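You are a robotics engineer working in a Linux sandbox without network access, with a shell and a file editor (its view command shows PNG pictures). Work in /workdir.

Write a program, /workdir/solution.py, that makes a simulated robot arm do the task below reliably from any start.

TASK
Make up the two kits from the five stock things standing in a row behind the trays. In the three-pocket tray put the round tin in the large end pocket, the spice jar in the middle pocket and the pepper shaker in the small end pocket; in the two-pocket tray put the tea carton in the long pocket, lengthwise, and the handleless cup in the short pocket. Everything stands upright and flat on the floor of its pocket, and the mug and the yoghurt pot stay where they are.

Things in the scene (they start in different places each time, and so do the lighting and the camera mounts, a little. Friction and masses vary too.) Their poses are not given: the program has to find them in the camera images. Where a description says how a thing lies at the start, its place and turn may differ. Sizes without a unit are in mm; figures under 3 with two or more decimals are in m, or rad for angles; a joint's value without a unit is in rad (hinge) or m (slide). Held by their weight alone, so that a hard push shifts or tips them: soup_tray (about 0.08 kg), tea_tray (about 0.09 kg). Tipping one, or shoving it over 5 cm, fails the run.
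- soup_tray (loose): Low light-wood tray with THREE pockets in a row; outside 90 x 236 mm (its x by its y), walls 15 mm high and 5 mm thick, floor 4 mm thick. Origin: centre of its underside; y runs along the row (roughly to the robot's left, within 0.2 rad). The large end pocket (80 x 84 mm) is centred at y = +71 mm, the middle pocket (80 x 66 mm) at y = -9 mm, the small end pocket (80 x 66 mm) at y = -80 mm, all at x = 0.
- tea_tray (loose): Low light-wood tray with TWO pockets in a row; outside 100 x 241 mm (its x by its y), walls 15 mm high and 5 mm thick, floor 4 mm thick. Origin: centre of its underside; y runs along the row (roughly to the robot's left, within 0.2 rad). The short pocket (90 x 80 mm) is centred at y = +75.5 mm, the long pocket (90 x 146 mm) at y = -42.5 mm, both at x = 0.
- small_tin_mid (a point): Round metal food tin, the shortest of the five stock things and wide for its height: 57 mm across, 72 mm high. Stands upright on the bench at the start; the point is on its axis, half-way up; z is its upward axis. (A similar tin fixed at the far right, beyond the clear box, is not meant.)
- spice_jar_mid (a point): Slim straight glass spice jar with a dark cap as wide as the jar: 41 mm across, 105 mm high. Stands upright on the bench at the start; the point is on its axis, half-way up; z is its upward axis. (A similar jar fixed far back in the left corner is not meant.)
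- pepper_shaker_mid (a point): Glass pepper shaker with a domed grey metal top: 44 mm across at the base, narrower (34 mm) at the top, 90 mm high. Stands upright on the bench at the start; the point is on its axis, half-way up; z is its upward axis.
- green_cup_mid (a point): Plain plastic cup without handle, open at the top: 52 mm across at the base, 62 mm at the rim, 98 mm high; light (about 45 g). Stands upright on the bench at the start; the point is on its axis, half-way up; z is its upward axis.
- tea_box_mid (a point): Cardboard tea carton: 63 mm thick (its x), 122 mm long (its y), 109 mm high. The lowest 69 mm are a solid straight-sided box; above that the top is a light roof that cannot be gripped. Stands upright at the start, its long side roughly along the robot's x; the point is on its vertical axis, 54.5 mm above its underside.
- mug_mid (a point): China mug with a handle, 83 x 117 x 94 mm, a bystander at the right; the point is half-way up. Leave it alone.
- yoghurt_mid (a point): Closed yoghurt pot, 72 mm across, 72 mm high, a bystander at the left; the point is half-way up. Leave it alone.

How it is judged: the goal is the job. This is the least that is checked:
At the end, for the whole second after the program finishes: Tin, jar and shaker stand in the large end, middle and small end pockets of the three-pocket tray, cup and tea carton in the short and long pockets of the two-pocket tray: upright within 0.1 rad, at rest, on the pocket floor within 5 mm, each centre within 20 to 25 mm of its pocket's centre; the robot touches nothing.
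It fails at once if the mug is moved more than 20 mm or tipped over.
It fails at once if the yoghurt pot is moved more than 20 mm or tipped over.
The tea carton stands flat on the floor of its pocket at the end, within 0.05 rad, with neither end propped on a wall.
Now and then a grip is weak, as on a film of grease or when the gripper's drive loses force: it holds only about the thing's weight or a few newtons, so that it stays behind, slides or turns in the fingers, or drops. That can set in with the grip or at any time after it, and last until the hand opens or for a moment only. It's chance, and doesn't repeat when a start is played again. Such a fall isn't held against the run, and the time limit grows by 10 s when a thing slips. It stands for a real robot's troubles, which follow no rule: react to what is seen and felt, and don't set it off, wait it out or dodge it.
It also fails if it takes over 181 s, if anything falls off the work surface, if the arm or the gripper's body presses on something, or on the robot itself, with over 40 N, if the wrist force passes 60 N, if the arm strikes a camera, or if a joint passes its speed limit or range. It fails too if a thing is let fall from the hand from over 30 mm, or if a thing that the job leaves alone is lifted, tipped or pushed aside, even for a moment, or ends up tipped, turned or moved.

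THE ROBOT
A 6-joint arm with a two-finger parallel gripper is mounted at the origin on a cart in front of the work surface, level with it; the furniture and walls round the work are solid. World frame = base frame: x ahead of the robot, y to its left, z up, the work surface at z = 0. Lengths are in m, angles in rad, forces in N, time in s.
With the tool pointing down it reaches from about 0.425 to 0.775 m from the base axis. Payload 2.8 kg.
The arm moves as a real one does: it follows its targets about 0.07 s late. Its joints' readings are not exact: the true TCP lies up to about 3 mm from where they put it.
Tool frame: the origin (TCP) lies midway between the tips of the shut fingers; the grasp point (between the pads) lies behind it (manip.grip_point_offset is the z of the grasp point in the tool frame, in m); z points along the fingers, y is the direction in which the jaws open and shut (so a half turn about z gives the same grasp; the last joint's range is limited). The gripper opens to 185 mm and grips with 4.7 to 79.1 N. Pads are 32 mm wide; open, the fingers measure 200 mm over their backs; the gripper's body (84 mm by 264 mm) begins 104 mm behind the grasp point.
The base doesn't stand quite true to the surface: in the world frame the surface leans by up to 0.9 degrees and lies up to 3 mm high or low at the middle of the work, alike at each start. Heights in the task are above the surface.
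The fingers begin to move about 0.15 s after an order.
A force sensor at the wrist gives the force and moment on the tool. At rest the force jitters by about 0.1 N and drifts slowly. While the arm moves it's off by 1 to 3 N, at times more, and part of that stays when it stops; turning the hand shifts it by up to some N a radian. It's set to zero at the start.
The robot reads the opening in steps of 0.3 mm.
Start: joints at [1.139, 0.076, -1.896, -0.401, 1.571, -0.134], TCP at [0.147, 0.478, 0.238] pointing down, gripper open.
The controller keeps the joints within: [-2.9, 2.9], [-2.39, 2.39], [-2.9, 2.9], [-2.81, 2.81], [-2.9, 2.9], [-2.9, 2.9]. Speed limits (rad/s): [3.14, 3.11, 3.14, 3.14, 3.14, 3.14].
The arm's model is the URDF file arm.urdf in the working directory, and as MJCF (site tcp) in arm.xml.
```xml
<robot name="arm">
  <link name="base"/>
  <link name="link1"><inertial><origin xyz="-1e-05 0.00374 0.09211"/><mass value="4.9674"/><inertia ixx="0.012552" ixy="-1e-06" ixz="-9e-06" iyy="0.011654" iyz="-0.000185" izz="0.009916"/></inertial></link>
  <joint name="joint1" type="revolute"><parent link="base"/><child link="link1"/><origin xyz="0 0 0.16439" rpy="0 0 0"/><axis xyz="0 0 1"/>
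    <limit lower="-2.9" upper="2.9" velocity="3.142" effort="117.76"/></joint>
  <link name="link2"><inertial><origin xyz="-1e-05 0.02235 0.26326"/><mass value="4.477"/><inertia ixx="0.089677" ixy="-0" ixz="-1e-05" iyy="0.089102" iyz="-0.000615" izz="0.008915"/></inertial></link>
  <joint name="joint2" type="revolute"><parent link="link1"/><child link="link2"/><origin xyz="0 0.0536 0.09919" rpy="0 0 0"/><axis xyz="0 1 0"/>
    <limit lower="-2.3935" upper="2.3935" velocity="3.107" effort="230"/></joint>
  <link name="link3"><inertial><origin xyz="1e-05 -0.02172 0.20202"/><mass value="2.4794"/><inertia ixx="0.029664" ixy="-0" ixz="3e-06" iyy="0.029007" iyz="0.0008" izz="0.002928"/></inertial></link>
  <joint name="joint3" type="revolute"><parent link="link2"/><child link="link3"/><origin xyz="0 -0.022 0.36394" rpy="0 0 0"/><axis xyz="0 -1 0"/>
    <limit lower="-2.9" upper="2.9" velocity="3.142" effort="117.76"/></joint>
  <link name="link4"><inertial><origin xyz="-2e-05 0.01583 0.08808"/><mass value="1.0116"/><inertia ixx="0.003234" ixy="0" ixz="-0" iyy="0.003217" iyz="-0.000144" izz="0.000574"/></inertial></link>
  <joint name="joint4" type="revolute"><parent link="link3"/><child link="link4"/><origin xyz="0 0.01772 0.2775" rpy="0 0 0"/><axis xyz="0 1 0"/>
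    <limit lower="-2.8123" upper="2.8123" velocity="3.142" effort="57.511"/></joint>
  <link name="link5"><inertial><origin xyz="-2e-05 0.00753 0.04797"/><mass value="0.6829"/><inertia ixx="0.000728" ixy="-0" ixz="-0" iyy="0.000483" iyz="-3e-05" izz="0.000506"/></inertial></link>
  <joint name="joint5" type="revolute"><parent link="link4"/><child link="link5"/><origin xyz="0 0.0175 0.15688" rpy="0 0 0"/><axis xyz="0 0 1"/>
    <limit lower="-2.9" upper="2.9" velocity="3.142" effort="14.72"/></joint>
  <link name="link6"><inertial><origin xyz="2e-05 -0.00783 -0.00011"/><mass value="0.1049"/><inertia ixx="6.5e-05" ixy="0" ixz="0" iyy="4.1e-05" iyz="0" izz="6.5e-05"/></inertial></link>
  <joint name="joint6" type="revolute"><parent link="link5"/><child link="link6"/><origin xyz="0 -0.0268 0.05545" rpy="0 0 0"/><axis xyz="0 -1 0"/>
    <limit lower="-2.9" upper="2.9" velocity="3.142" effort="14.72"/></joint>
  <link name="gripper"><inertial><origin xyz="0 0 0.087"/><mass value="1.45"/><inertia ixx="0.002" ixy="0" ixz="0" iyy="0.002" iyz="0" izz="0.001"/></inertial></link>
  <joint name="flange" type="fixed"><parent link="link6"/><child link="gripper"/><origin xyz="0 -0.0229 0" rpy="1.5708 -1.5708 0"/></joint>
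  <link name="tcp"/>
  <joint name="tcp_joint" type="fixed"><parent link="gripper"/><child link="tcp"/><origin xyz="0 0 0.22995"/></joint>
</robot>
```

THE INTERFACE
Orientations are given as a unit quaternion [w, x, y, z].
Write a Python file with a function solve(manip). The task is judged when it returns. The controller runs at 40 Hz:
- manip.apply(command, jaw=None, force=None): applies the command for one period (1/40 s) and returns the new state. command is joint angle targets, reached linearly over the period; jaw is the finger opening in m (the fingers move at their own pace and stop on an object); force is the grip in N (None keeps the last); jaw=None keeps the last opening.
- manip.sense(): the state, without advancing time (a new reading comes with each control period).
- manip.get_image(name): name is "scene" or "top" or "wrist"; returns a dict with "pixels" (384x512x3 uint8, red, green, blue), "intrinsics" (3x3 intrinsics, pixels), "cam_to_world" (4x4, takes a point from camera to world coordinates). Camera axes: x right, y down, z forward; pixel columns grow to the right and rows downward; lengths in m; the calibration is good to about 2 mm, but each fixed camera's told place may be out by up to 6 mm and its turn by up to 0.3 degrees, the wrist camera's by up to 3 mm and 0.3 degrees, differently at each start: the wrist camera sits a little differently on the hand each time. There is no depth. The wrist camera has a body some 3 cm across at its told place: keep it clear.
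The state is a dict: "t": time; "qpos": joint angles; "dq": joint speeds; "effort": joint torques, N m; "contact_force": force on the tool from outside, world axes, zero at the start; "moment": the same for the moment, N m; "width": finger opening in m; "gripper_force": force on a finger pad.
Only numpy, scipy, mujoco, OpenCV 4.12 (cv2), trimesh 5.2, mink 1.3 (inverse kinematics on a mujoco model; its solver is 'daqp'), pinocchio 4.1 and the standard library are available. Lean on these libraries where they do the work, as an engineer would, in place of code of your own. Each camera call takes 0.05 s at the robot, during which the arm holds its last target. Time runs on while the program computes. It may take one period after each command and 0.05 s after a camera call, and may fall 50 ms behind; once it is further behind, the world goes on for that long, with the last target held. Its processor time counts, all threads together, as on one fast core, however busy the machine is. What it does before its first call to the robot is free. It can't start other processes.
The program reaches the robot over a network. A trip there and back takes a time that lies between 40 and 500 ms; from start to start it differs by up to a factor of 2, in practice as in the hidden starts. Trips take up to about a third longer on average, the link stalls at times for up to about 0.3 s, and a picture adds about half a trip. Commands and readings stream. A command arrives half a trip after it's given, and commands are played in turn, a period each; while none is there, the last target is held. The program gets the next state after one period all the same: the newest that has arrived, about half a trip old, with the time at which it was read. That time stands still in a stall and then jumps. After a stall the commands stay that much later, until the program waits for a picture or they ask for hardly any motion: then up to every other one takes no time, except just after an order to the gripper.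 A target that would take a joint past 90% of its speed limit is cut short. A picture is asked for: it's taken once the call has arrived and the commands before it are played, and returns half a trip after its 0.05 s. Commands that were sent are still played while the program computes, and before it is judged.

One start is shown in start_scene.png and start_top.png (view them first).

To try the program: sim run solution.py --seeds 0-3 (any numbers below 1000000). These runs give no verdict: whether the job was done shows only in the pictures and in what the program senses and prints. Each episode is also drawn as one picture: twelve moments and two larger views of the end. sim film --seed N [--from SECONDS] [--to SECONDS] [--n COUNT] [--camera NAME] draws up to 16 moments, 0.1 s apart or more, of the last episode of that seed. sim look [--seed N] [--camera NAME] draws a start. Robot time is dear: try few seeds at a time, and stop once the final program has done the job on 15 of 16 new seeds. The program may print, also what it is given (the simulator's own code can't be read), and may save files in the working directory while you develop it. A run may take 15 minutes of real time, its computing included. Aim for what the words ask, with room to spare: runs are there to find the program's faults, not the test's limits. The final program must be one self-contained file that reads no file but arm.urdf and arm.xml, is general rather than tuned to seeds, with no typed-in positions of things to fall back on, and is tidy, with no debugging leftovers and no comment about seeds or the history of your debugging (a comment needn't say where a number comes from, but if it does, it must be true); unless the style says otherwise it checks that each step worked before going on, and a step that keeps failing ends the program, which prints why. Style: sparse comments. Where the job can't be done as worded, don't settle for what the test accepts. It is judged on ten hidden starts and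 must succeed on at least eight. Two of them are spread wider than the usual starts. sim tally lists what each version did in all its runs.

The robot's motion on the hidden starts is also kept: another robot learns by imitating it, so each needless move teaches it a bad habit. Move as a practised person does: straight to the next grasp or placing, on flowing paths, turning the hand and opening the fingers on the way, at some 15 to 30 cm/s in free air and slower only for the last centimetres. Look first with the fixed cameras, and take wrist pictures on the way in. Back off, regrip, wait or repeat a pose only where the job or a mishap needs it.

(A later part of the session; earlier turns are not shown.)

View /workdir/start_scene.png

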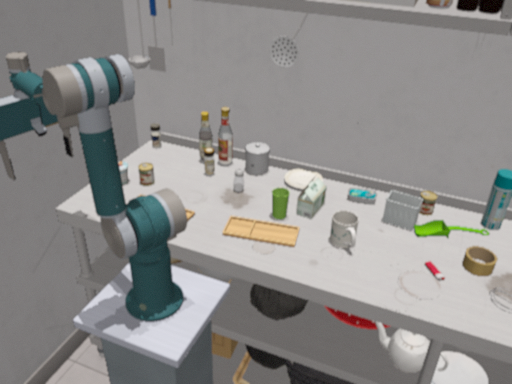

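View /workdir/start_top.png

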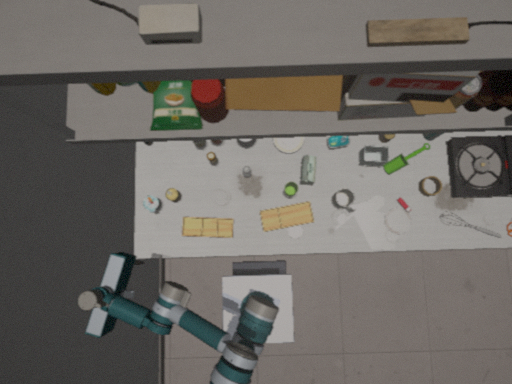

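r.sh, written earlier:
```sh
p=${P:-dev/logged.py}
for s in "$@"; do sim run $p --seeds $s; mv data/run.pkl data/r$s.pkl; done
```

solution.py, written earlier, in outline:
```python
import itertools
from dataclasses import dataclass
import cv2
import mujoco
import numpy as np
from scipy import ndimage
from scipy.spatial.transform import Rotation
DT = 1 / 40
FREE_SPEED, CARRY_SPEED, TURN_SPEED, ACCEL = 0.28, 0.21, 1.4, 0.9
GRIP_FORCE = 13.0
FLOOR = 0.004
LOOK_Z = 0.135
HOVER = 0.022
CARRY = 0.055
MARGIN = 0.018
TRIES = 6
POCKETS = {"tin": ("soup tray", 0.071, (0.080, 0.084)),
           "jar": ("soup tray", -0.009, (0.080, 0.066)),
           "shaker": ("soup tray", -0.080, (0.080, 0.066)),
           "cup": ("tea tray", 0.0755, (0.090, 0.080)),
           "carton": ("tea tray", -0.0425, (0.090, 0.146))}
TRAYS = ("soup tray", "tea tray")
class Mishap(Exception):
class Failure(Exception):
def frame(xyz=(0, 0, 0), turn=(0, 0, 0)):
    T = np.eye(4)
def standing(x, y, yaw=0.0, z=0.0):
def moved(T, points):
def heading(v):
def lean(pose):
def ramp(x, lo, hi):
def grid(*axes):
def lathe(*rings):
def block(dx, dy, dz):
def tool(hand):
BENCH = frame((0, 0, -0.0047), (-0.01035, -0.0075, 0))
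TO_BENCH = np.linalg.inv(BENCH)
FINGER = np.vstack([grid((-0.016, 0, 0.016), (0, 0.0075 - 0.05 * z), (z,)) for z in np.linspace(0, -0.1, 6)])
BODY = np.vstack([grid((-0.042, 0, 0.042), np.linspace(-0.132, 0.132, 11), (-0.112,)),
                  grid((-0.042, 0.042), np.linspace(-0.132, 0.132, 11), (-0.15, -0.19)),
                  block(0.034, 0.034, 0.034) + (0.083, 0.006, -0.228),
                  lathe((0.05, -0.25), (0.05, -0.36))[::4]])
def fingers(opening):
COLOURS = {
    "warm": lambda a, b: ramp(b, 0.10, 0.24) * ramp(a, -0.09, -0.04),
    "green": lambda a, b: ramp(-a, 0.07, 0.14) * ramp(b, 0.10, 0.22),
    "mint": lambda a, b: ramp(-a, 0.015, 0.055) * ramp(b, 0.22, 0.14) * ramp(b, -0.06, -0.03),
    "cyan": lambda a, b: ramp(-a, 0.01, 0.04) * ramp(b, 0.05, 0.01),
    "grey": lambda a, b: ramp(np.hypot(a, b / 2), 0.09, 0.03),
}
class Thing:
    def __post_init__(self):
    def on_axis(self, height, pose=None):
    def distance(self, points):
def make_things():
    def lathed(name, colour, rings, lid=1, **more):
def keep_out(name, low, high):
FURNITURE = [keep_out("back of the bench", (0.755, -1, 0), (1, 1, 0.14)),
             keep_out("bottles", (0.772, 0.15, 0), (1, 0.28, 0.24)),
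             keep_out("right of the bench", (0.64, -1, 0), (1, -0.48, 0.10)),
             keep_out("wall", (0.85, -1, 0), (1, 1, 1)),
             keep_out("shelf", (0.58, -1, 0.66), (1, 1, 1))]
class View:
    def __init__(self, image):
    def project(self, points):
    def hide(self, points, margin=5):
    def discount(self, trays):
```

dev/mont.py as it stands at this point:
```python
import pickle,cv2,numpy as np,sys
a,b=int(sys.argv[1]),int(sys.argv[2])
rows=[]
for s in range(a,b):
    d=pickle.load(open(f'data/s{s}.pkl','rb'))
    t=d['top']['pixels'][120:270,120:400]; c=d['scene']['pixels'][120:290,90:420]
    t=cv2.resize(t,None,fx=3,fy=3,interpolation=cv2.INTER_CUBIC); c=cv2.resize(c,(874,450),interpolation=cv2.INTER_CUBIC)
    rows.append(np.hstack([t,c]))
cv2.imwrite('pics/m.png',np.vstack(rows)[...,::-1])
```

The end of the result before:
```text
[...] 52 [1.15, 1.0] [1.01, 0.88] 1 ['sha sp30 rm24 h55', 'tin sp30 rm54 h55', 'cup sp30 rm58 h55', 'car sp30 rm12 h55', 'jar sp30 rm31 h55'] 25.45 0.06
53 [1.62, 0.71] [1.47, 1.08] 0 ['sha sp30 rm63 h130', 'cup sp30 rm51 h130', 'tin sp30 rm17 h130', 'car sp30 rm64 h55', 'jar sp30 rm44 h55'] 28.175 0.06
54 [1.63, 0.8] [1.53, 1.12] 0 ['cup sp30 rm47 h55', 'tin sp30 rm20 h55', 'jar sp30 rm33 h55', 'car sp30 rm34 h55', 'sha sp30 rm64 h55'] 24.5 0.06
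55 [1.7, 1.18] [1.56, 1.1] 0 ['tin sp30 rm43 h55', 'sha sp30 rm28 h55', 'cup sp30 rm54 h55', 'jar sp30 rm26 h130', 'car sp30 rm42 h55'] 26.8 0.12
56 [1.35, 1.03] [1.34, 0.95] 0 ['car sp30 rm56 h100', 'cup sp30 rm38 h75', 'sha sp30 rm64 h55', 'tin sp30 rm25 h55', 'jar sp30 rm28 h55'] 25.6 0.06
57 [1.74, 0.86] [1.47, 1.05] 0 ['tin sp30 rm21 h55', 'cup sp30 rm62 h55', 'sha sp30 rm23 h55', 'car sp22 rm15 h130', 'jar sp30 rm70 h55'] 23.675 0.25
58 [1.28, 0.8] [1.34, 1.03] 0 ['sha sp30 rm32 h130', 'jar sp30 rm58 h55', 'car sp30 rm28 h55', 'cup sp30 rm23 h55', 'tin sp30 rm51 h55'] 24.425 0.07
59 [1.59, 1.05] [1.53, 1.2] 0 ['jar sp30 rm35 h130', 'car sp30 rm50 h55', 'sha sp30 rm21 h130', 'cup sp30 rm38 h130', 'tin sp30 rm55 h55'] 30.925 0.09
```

```bash
cd /workdir && export OMP_NUM_THREADS=1 && sh dev/r.sh 52 21
```

```text
seed 52: ran (41.0 s, 1.16 s of it while the program computed)
  peaks (forces smoothed over 0.04 s; joint_speed as a share of its limit): {'wrist_N': 12.9, 'joint_speed': 0.33}
  printed:
    shaker 0.0
        shaker [3.  5.3] 0.69 1.0 False
        cup [-0.8  7.1] 0.84 1.0 False
        soup tray [-1.9  7.1] 0.87 0.36 False
      grip [0.583 0.069 0.052 0.023 0.    0.   ] 6.1167 0.034447 13.549955782627876
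        [0.58 0.88] [[0.055, 0.0, 0.002], [-0.004, -0.001, 0.001]]
      held [-4.3 -1.5 -0. ] [ 0. -0. -1.] False 0.034188 8.4417 [ 0.447 -0.185  0.056  0.023 -0.     0.062]
        soup tray [1.5 0. ] 0.74 0.66 True
      touch 0.1 -1.7 3.6 9.4083
    tin 9.6667
        tin [1.1 0. ] 0.88 1.0 False
      grip [ 0.622 -0.131  0.04   0.023  0.     0.   ] 12.8083 0.05698 12.675924003124237
        [0.83 0.87] [[0.021, -0.0, 0.0], [-0.002, 0.001, 0.002]]
      held [ 0.   1.5 -0. ] [-0. -0. -1.] False 0.05698 14.575 [ 0.479 -0.037  0.044  0.023  0.     0.075]
        soup tray [-0.4  0. ] 0.76 0.64 True
      touch -0.2 -1.7 10.4 15.55
    cup 15.8
      grip [0.651 0.039 0.066 0.023 0.    0.   ] 18.15 0.059052 12.997697634118595
        [0.52 0.8 ] [[0.022, -0.0, 0.0], [-0.003, 0.002, 0.003]]
      held [-3.2  2.3  0. ] [ 0.  0. -1.] False 0.059052 21.0917 [ 0.389  0.355  0.071  0.023 -0.001  0.08 ]
        tea tray [-0.8  3.4] 0.7 0.73 False
      touch -0.0 -1.7 7.9 22.0833
    carton 22.3417
        carton [1.1 1.1] 0.59 1.0 False
      grip [0.658 0.221 0.043 0.132 0.    0.   ] 25.85 0.062937 11.670434474945068
        [0.48 0.74] [[0.07, -0.0, 0.002], [-0.006, 0.001, 0.003]]
      held [-5.9  0.7 -0. ] [-0. -0. -1.] False 0.062937 28.2 [0.365 0.242 0.047 1.38  0.    0.081]
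        tea tray [ 2.2 -2.6] 0.78 0.32 True
      touch -0.0 -1.7 3.0 29.15
    jar 29.4
        jar [ 1.9 -1.9] 0.73 1.0 False
      grip [ 0.557 -0.336  0.072  0.127  0.     0.   ] 34.3667 0.040404 12.995802015066147
        [0.65 0.87] [[0.0, -0.0, 0.0], [-0.002, -0.001, 0.005]]
      held [-1.8 -0.7  0. ] [ 0. -0. -1.] False 0.040404 36.7083 [ 0.462 -0.116  0.076  0.727 -0.     0.059]
        soup tray [ 0.8 -2.3] 0.79 0.64 True
      touch -0.4 -1.7 8.7 37.7083
        check wrist tin 0.68 [ 2.3 -1.1]
        check wrist jar 0.88 [3. 0.]
        check top shaker 0.78 [ 6.4 -8.6]
        check top cup 0.74 [ 7.1 -4.5]
        check top carton 0.51 [ 3.  -2.6]
    Both kits are made up.
seed 52 drawn, picture: /workdir/pics/film_78_52.png
1 run
seed 21: ran (46.52 s, 1.85 s of it while the program computed)
  peaks (forces smoothed over 0.04 s; joint_speed as a share of its limit): {'wrist_N': 14.1, 'joint_speed': 0.44}
  printed:
    carton 0.0
        carton [-4.1 -6.4] 0.64 1.0 False
        tin [-3.  -6.8] 0.9 1.0 False
      grip [ 0.589  0.12   0.043 -0.44   0.     0.   ] 5.75 0.062937 11.413504332304
        [0.51 0.72] [[0.06, -0.0, 0.002], [-0.007, 0.003, 0.004]]
      held [-6.5  3.  -0. ] [ 0.  0. -1.] False 0.062937 8.7167 [ 3.93e-01 -2.32e-01  4.80e-02 -1.73e+00 -1.00e-03  8.10e-02]
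        tea tray [-1.5 -2.3] 0.91 0.43 False
      touch 0.2 -1.7 6.2 9.6833
    jar 9.9417
        jar [1.9 0.4] 0.78 1.0 False
        shaker [-2.6 -1.1] 0.77 1.0 False
        tea tray [1.5 0. ] 0.92 0.38 True
      grip [ 0.522 -0.109  0.072  0.026  0.     0.   ] 13.6583 0.040404 15.564448535442352
        [0.84 0.88] [[0.0, 0.0, 0.0], [-0.002, 0.002, 0.002]]
      held [-0.8  2.2  0. ] [-0.  0. -1.] False 0.040404 16.3917 [0.423 0.26  0.075 0.026 0.001 0.059]
        soup tray [ 0.  -1.1] 0.86 0.8 False
      touch -0.2 -1.7 7.5 17.3333
    shaker 17.5833
        shaker [-1.1  0.4] 0.8 1.0 True
      grip [ 0.624 -0.108  0.052  0.026  0.     0.   ] 21.4917 0.034447 12.993898595741484
        [0.73 0.9 ] [[0.034, -0.0, 0.001], [-0.004, 0.001, 0.0]]
      held [-4.   0.8 -0. ] [-0.  0. -1.] False 0.034447 24.1417 [0.412 0.189 0.055 0.626 0.001 0.062]
        soup tray [1.1 0.8] 0.86 0.57 True
      touch -0.2 -1.7 8.4 25.125
    cup 25.3667
        cup [ 3.4 -1.1] 0.78 1.0 False
      grip [ 0.53  -0.383  0.066  0.126  0.     0.   ] 29.95 0.060088 13.009070233547767
        [0.73 0.84] [[0.01, 0.0, 0.0], [-0.002, -0.0, 0.002]]
      held [-2.4 -0.   0. ] [-0.  0. -1.] False 0.060088 33.1 [ 0.411 -0.118  0.07   0.926  0.     0.08 ]
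        tea tray [1.9 0.8] 0.91 0.45 True
      touch inf -1.7 0.8 34.1333
        tea tray [ 0.4 -0.4] 0.84 0.54 True
        lost [(0.79, [0.415, -0.117, 0.054], [0.02, 0.02, 1.0]), (0.75, [0.416, -0.116, 0.053], [0.0, 0.0, 1.0]), (0.44, [0.409, -0.147, 0.048], [0.11, 0.92, 0.39])]
    tin 35.7167
        tin [-0.4  0.8] 0.9 1.0 True
      grip [ 0.674  0.22   0.04  -0.45   0.     0.   ] 39.975 0.05698 12.99986645579338
        [0.9 0.9] [[0.01, 0.0, 0.0], [-0.001, 0.001, 0.0]]
      held [-0.   1.4  0. ] [ 0.  0. -1.] False 0.05698 42.2083 [ 0.437  0.339  0.044 -0.85  -0.     0.075]
        soup tray [-3.  -1.1] 0.88 0.54 True
      touch -0.0 -1.7 7.6 43.1333
        check wrist shaker 0.66 [2.6 0. ]
        check wrist tin 0.91 [1.1 0.7]
        check wrist jar 0.85 [0.8 1.5]
        check top cup 0.63 [1.1 9.8]
        check top carton 0.5 [ 3.4 -0.4]
    Both kits are made up.
seed 21 drawn, picture: /workdir/pics/film_79_21.png
1 run
```

View /workdir/pics/film_79_21.png

```bash
cd /workdir && export OMP_NUM_THREADS=1 && python dev/trace.py 21 32.9 34.8 2; cat dev/trace.py
```

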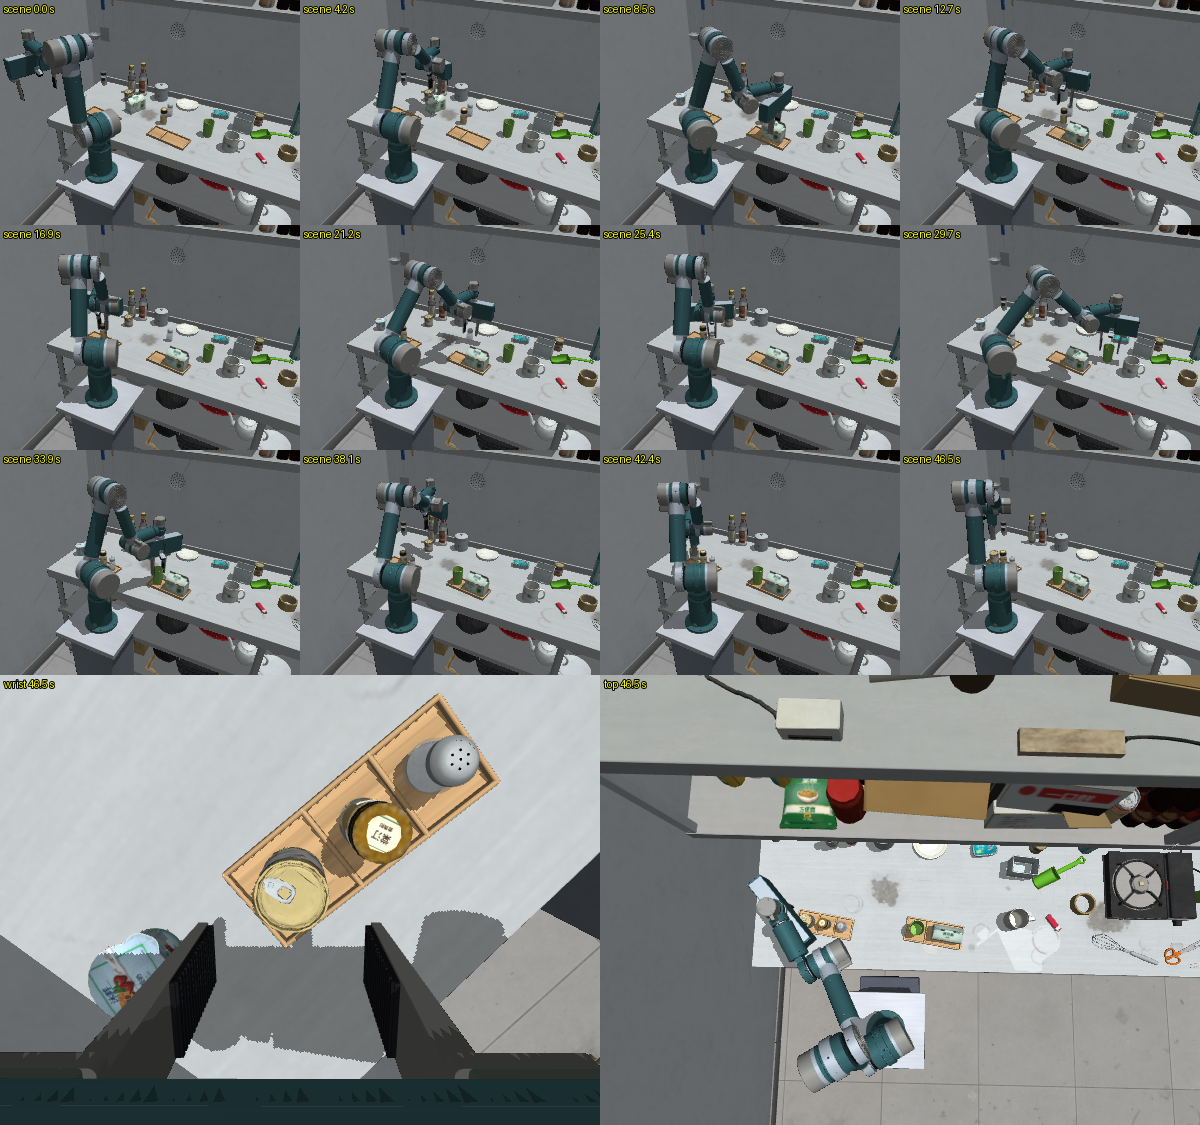

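```text
33.13 [ 0.4114 -0.1178  0.0916] [ 0.4123 -0.1181  0.0932] [ 0.  -0.3 -0.3] 0.0 0.0601 10.2
33.17 [ 0.412  -0.1173  0.0913] [ 0.4124 -0.1182  0.0933] [ 0.1 -0.3 -0.4] 0.0 0.0601 10.2
33.23 [ 0.4131 -0.1163  0.0905] [ 0.4124 -0.1183  0.0933] [ 0.1 -0.2 -0.4] 0.0 0.0601 10.2
33.28 [ 0.4141 -0.1155  0.0886] [ 0.4123 -0.1183  0.0931] [ 0.3  0.2 -0.8] 0.0 0.0601 10.2
33.33 [ 0.4144 -0.1152  0.0856] [ 0.412  -0.1183  0.0927] [-0.2  0.  -0.5] 0.0 0.0601 10.2
33.38 [ 0.4144 -0.1152  0.0821] [ 0.4121 -0.118   0.0922] [-0.  -0.2 -0.3] 0.0 0.0601 10.2
33.42 [ 0.4144 -0.1152  0.0785] [ 0.4127 -0.1171  0.0912] [-0.5 -0.2 -0.4] 0.0 0.0601 10.2
33.48 [ 0.4144 -0.1152  0.0755] [ 0.414  -0.1163  0.0897] [-0.4  0.5  0.3] 0.0 0.0601 10.2
33.53 [ 0.4144 -0.1152  0.0735] [ 0.4155 -0.1162  0.0869] [-0.  -0.1  1.4] 0.0 0.0601 10.2
33.58 [ 0.4144 -0.1152  0.0723] [ 0.4157 -0.116   0.0839] [ 0.8 -0.1  0.7] 0.0 0.0601 10.2
33.63 [ 0.4144 -0.1152  0.0715] [ 0.4151 -0.1157  0.079 ] [ 0.9 -0.3 -0.6] 0.0 0.0601 10.2
33.67 [ 0.4144 -0.1152  0.0709] [ 0.4144 -0.1154  0.0758] [ 0.8 -1.4 -1.1] 0.0 0.0601 10.2
33.73 [ 0.4144 -0.1152  0.0702] [ 0.4139 -0.1151  0.0729] [ 0.9 -0.8 -1.2] 0.0 0.0601 10.2
33.77 [ 0.4144 -0.1152  0.0695] [ 0.4137 -0.1151  0.0713] [-0.2 -0.  -1.1] 0.0 0.0601 10.2
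33.83 [ 0.4144 -0.1152  0.0689] [ 0.414  -0.1152  0.0708] [-0.1  0.1 -0.7] 0.0 0.0601 10.2
33.88 [ 0.4144 -0.1152  0.0683] [ 0.4144 -0.1154  0.0707] [-0.1 -0.2 -0.3] 0.0 0.0601 10.2
33.93 [ 0.4144 -0.1152  0.0679] [ 0.4147 -0.1156  0.0705] [ 0.  -0.3  0. ] 0.0 0.0601 10.2
33.98 [ 0.4144 -0.1152  0.0679] [ 0.4148 -0.1157  0.07  ] [-0.1 -0.1 -0.4] 0.0 0.0601 10.2
34.02 [ 0.4144 -0.1152  0.0679] [ 0.4147 -0.1156  0.0695] [ 0.2  0.5 -0.2] 0.0 0.0601 10.2
34.08 [ 0.4144 -0.1152  0.0679] [ 0.4146 -0.1156  0.0687] [0.  0.5 0.9] 0.0 0.0601 10.2
34.13 [ 0.4144 -0.1152  0.0679] [ 0.4146 -0.1154  0.0682] [0.2 0.6 0.8] 0.0 0.0601 10.2
34.17 [ 0.4144 -0.1152  0.0679] [ 0.4145 -0.1153  0.068 ] [0.1 0.5 1. ] 0.08 0.0601 10.2
34.23 [ 0.4144 -0.1152  0.0679] [ 0.4145 -0.1153  0.068 ] [ 0.1 -0.1  0.8] 0.08 0.0601 10.2
34.27 [ 0.4144 -0.1152  0.0679] [ 0.4145 -0.1153  0.068 ] [-0.  -0.3  0.9] 0.08 0.0601 10.2
34.33 [ 0.4144 -0.1152  0.0679] [ 0.4145 -0.1153  0.068 ] [-0.  -0.1  0.8] 0.08 0.0601 10.2
34.38 [ 0.4144 -0.1152  0.0679] [ 0.4145 -0.1153  0.068 ] [-0.1 -0.3  0.8] 0.08 0.0601 10.2
34.42 [ 0.4144 -0.1152  0.0681] [ 0.4145 -0.1153  0.068 ] [-0.  -0.1  0.8] 0.08 0.0601 10.2
34.48 [ 0.4144 -0.1152  0.0692] [ 0.4145 -0.1153  0.068 ] [ 0.4 -0.1  0.3] 0.08 0.0653 0.0
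34.53 [ 0.4144 -0.1152  0.0714] [ 0.4145 -0.1153  0.0679] [ 0.1 -0.1  0.2] 0.08 0.0741 0.0
34.58 [ 0.4144 -0.1152  0.075 ] [ 0.4145 -0.1153  0.068 ] [ 0.2 -0.   0.4] 0.08 0.078 0.0
34.63 [ 0.4143 -0.1152  0.0799] [ 0.4145 -0.1153  0.068 ] [ 0.2 -0.   0.2] 0.08 0.0793 0.0
34.68 [ 0.4143 -0.1152  0.0862] [ 0.4138 -0.115   0.0679] [ 1.  -0.4 -0. ] 0.08 0.0798 0.0
34.73 [ 0.4144 -0.1152  0.0937] [ 0.412  -0.1142  0.0681] [ 0.9 -0.1 -0.8] 0.08 0.0798 0.0
34.77 [ 0.4144 -0.1152  0.1025] [ 0.4104 -0.1135  0.0696] [-0.2 -0.2 -1.1] 0.08 0.08 0.0
import sys,pickle;sys.path[:0]=['.']
from solution import *
np.set_printoptions(precision=4,suppress=True,linewidth=150)
pics,log,fin=pickle.load(open(f'data/r{sys.argv[1]}.pkl','rb'))
class M:
    def sense(s): return pics[0]['s']
A=Arm(M())
for q,j,s in [l for l in log if float(sys.argv[2])<l[2]['t']<float(sys.argv[3])][::int(sys.argv[4])]: print(round(s['t'],2),(TO_BENCH@A.fk(q))[:3,3],(TO_BENCH@A.fk(s['qpos']))[:3,3],s['contact_force'].round(1),round(j,3),round(s['width'],4),round(s['gripper_force'],1))
```

```bash
cd /workdir && export OMP_NUM_THREADS=1 && echo "jar shaker cup" > dev/who.txt && P=dev/drop.py sh dev/r.sh 8
```

```text
seed 8: ran (61.84 s, 6.08 s of it while the program computed)
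  peaks (forces smoothed over 0.04 s; joint_speed as a share of its limit): {'wrist_N': 20.19, 'joint_speed': 0.6}
  printed:
    jar 0.0
        jar [0.4 3.4] 0.77 1.0 False
        carton [1.9 5.3] 0.52 0.79 False
        yoghurt [3.  1.9] 0.4 0.69 False
      grip [0.604 0.248 0.072 0.023 0.    0.   ] 5.4917 0.040404 13.000699281692505
    DROP at 26 73 [0.566 0.242 0.13 ]
    The jar: it slipped out of the fingers.
        lost [(0.83, [0.6, 0.247, 0.052], [0.0, 0.0, 1.0]), (0.54, [0.563, 0.245, 0.021], [1.0, -0.02, 0.0]), (0.39, [0.644, 0.215, 0.021], [-0.85, 0.53, 0.0])]
    jar 7.7917
        lost [(0.84, [0.602, 0.248, 0.052], [0.0, 0.0, 1.0]), (0.63, [0.574, 0.281, 0.021], [0.07, -1.0, 0.0]), (0.62, [0.591, 0.221, 0.02], [-0.5, 0.86, 0.0])]
      grip [0.602 0.248 0.072 0.023 0.    0.   ] 10.7 0.040404 12.995299994945526
        [0.85 0.9 ] [[-0.0, 0.0, 0.0], [-0.002, 0.001, 0.004]]
      held [-0.7  0.8  0. ] [ 0.  0. -1.] False 0.040404 12.7917 [ 0.365  0.21   0.076  0.023 -0.     0.059]
        soup tray [-0.8  0. ] 0.88 0.8 False
      touch -0.1 -1.7 7.4 13.7417
    carton 13.9833
        carton [1.1 0.4] 0.67 1.0 True
        tin [-0.4 -2.3] 0.89 0.88 False
      grip [ 0.62   0.152  0.043 -0.006  0.     0.   ] 17.55 0.062937 12.97315701842308
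        [0.57 0.58] [[0.055, 0.0, 0.002], [-0.004, -0.001, 0.014]]
      held [-2.2 -2.2  0. ] [-0.  0. -1.] False 0.062937 20.6667 [ 0.49  -0.235  0.047  1.514  0.     0.081]
        tea tray [2.3 0.8] 0.91 0.36 False
      touch 0.4 -1.7 3.1 21.5833
    shaker 21.8417
        shaker [-4.5 -0.4] 0.78 1.0 False
        cup [ 4.1 -0.8] 0.91 1.0 False
        tea tray [-1.5 -2.3] 0.86 0.5 True
      grip [ 0.63  -0.177  0.052  0.514  0.     0.   ] 25.2083 0.034447 12.899007489680807
    DROP at 46 104 [ 0.539 -0.065  0.111]
    The shaker: it slipped out of the fingers.
        tea tray [ 0.  -1.5] 0.89 0.45 True
        lost [(0.73, [0.531, 0.031, 0.02], [-0.23, 0.97, 0.0]), (0.6, [0.531, 0.025, 0.02], [0.35, -0.94, 0.0]), (0.52, [0.543, 0.006, 0.045], [0.0, 0.0, 1.0])]
    shaker 28.7667
        lost [(0.73, [0.531, 0.032, 0.02], [-0.22, 0.97, 0.0]), (0.63, [0.536, 0.018, 0.045], [0.0, 0.0, 1.0]), (0.63, [0.535, 0.026, 0.02], [0.21, -0.98, 0.0])]
      grip [0.531 0.034 0.018 1.797 0.8   0.   ] 32.7083 0.03626 12.61428996353061
        [0.78 0.88] [[0.007, -0.0, 0.007], [-0.002, 0.001, 0.004]]
      held [-2.3  0.7 -0. ] [ 0.7  -0.   -0.72] False 0.034188 34.85 [ 0.371  0.141  0.052  1.797 -0.771  0.062]
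        soup tray [ 1.1 -3.8] 0.89 0.48 True
      touch 2.8 0.9 9.7 36.2333
        soup tray [0.4 3. ] 0.9 0.93 True
        tea tray [ 0.4 -3. ] 0.89 0.34 True
        lost [(0.93, [0.371, 0.135, 0.049], [0.0, 0.0, 1.0]), (0.86, [0.371, 0.135, 0.047], [-0.01, -0.03, 1.0]), (0.64, [0.364, 0.129, 0.045], [0.57, 0.55, 0.61])]
    tin 38.7333
        tin [1.5 0.7] 0.87 1.0 True
        tea tray [-2.6 -2.3] 0.88 0.32 True
      grip [ 0.634 -0.011  0.04  -0.45   0.     0.   ] 42.7083 0.05698 13.000182956457138
        [0.89 0.9 ] [[-0.0, 0.0, 0.0], [-0.001, 0.001, 0.0]]
      held [-1.5  0.8  0. ] [ 0.  0. -1.] False 0.05698 46.525 [ 0.356  0.289  0.044 -0.65  -0.001  0.075]
        soup tray [-1.5  1.9] 0.91 0.46 True
      touch -0.1 -1.7 8.5 47.45
    cup 47.6917
        cup [-1.5  0.4] 0.81 1.0 True
        tea tray [0.4 6.8] 0.92 0.36 True
      grip [ 0.658 -0.099  0.066 -0.15   0.     0.   ] 52.2 0.058793000000000005 12.98711939337327
    DROP at 30 59 [ 0.605 -0.105  0.125]
    The cup: it slipped out of the fingers.
        tea tray [1.1 0.4] 0.89 0.62 True
        lost [(0.64, [0.667, -0.052, 0.031], [0.74, 0.68, 0.0]), (0.52, [0.668, -0.05, 0.031], [-0.79, -0.61, 0.0]), (0.26, [0.739, 0.013, 0.031], [-0.75, -0.66, 0.0])]
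    cup 55.1
    The cup: there is no room to move it.
        tea tray [-0.8  0.8] 0.9 0.62 True
        lost [(0.65, [0.666, -0.051, 0.031], [0.74, 0.68, 0.0]), (0.48, [0.667, -0.05, 0.031], [-0.79, -0.62, 0.0]), (0.37, [0.635, -0.046, 0.031], [0.66, -0.75, 0.0])]
    cup 56.5833
    The cup: there is no room to move it.
        tea tray [-0.4 -0.4] 0.9 0.62 True
        lost [(0.63, [0.666, -0.051, 0.031], [0.74, 0.67, 0.0]), (0.47, [0.667, -0.05, 0.031], [-0.79, -0.62, 0.0]), (0.39, [0.669, -0.018, 0.031], [0.65, -0.76, 0.0])]
    cup 57.4833
    The cup: there is no room to move it.
        tea tray [0. 0.] 0.9 0.62 True
        lost [(0.64, [0.666, -0.051, 0.031], [0.74, 0.68, 0.0]), (0.45, [0.668, -0.052, 0.031], [-0.66, -0.75, 0.0]), (0.39, [0.669, -0.018, 0.031], [0.62, -0.78, 0.0])]
    cup 58.3417
    The cup: there is no room to move it.
        tea tray [0. 0.] 0.89 0.62 True
        lost [(0.65, [0.666, -0.051, 0.031], [0.74, 0.68, 0.0]), (0.45, [0.668, -0.052, 0.031], [-0.67, -0.74, 0.0]), (0.39, [0.669, -0.018, 0.031], [0.62, -0.78, 0.0])]
    cup 59.1917
    The cup: there is no room to move it.
        tea tray [0. 0.] 0.9 0.62 True
        lost [(0.64, [0.666, -0.051, 0.031], [0.74, 0.68, 0.0]), (0.49, [0.667, -0.05, 0.031], [-0.79, -0.62, 0.0]), (0.39, [0.669, -0.018, 0.031], [0.63, -0.78, 0.0])]
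    Stopped: the cup is not in its pocket after 6 tries.
seed 8 drawn, picture: /workdir/pics/film_80_8.png
1 run
```

View /workdir/pics/film_80_8.png

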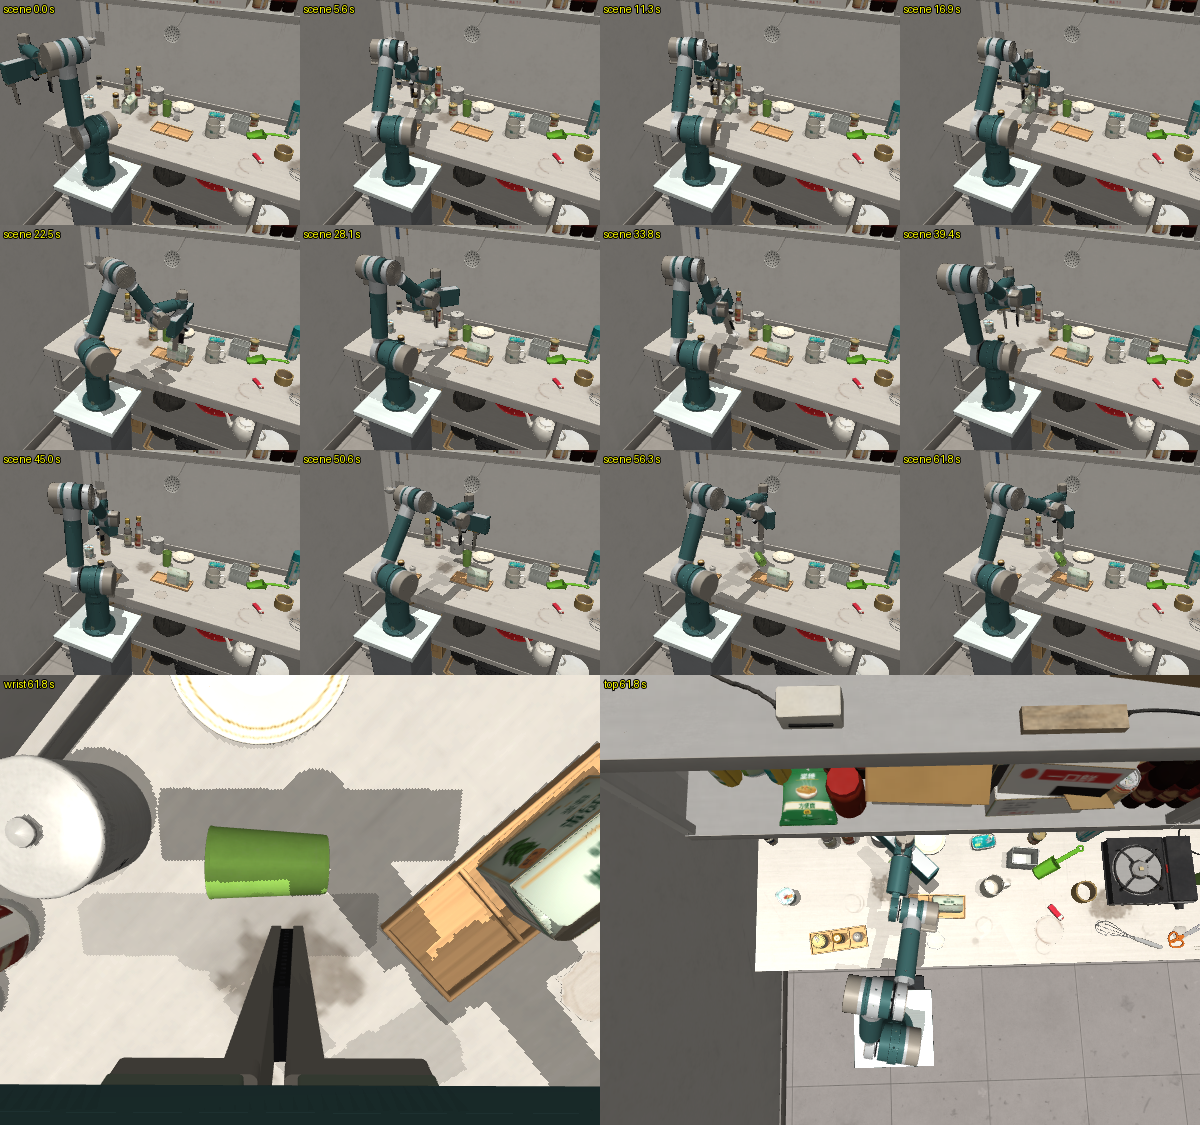

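```bash
cd /workdir && export OMP_NUM_THREADS=1 && cat > dev/t10.py <<'E'
import sys,pickle;sys.path[:0]=['.','dev']
from solution import *
pics,log,fin=pickle.load(open('data/r8.pkl','rb'))
class M:
    def sense(s): return pics[-1]['s']
J=Job(M())
for k,p in fin.items(): J.things[k].pose=p
t=J.things['cup']
_e=J.easiest
def e(h,ef,th):
    h=np.array(h);ob=J.obstacles(th);g=clearances(h,ob)
    for sl in sorted(set(np.abs(h[:,4]).round(2))):
        m=np.abs(np.abs(h[:,4])-sl)<.01;i=np.flatnonzero(m)[g[:,m].min(0).argmax()];print(sl,h[i].round(3),(ob+[t])[g[:,i].argmin()].name,g[:,i].min().round(3),[J.arm.can_reach(x) for x in h[m]].count(True),m.sum())
    return _e(h,ef,th)
J.easiest=e
print(len(list(J.grasps(t))))
d=pickle.load(open('data/s8.pkl','rb'))
ims=[]
for n in('scene','top'):
    v=View(d[n]);im=cv2.resize(d[n]['pixels'],None,fx=4,fy=4,interpolation=cv2.INTER_CUBIC)
    for f in FURNITURE[:3]:
        c=moved(f.pose,f.hull).clip((-9,-.8,-9),(.86,.6,9))
        for i in range(8):
            for j in range(i):
                if bin(i^j).count('1')==1:
                    uv=(v.project(c[[i,j]])[0]*4+1.5).astype(int);cv2.line(im,tuple(uv[0]),tuple(uv[1]),(255,0,0),1)
    ims.append(im[400:1200,400:2000])
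cv2.imwrite('pics/y.png',np.vstack(ims)[...,::-1])
E
python dev/t10.py
```

View /workdir/pics/y.png

```text
0.1 [ 0.67  -0.048  0.028 -2.397 -0.1    0.094] back of the bench -0.005 48 72
0.3 [ 0.669 -0.048  0.028 -2.397 -0.3    0.094] back of the bench -0.017 48 72
0.55 [ 0.669 -0.049  0.028 -2.397 -0.55   0.094] back of the bench -0.038 48 72
0.8 [ 0.642 -0.074  0.021 -2.397 -0.8    0.094] back of the bench -0.057 16 72
1.0 [ 0.648 -0.068  0.029 -2.397 -1.     0.094] back of the bench -0.065 0 72
0
```

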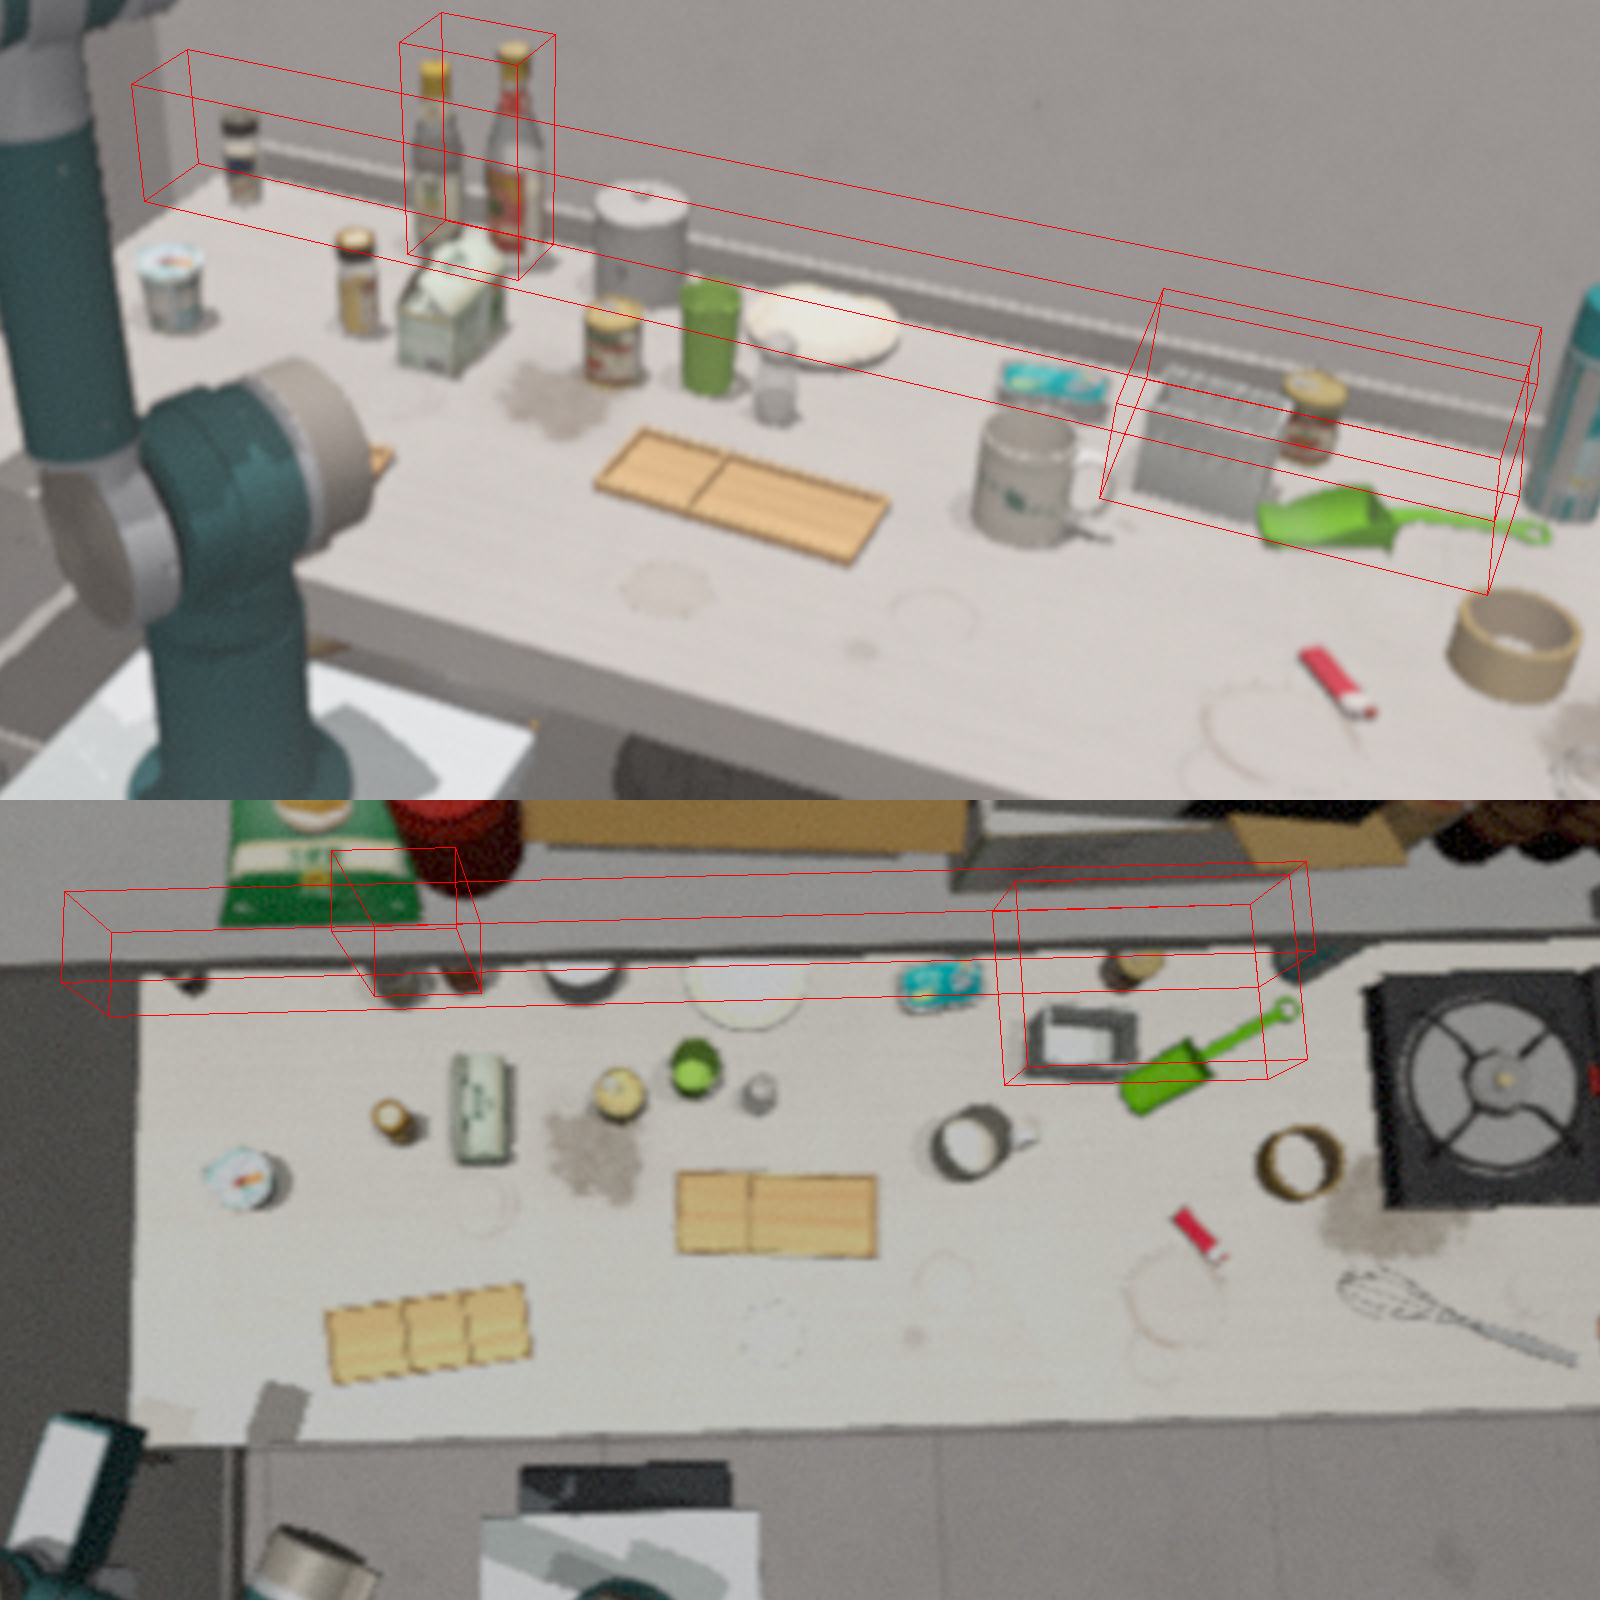

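```bash
cd /workdir && export OMP_NUM_THREADS=1 && cat > dev/t11.py <<'E'
import sys,pickle;sys.path[:0]=['.','dev']
from solution import *
# mean of the scene views, rectified onto the vertical plane x=0.80, and of the top views onto the bench
ys=np.arange(.62,-.8,-.001);zs=np.arange(.28,-.08,-.001);xs=np.arange(.86,.55,-.001);A=0;B=0
for s in range(60):
    d=pickle.load(open(f'data/s{s}.pkl','rb'))
    g=grid(zs,ys);uv=View(d['scene']).project(np.c_[np.full(len(g),.80),g[:,1],g[:,0]])[0].astype(np.float32).reshape(len(zs),len(ys),2)
    A=A+cv2.remap(d['scene']['pixels'],uv,None,cv2.INTER_LINEAR)/60
    uv=View(d['top']).project(grid(xs,ys,(0,)))[0].astype(np.float32).reshape(len(xs),len(ys),2)
    B=B+cv2.remap(d['top']['pixels'],uv,None,cv2.INTER_LINEAR)/60
A=A.astype(np.uint8);B=B.astype(np.uint8)
for z in(0,.05,.1,.15,.2): r=int((.28-z)*1e3);A[r,::3]=(255,0,0);cv2.putText(A,str(z),(0,r),0,.5,(255,0,0))
for x in(.65,.7,.75,.8): r=int((.86-x)*1e3);B[r,::3]=(255,0,0);cv2.putText(B,str(x),(0,r),0,.5,(255,0,0))
im=np.vstack([A,B])
for y in np.arange(-.7,.61,.1): c=int((.62-y)*1e3);im[::3,c]=(255,0,0);cv2.putText(im,f'{y:.1f}',(c,15),0,.5,(255,0,0))
cv2.imwrite('pics/y.png',im[...,::-1])
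E
python dev/t11.py
```

View /workdir/pics/y.png

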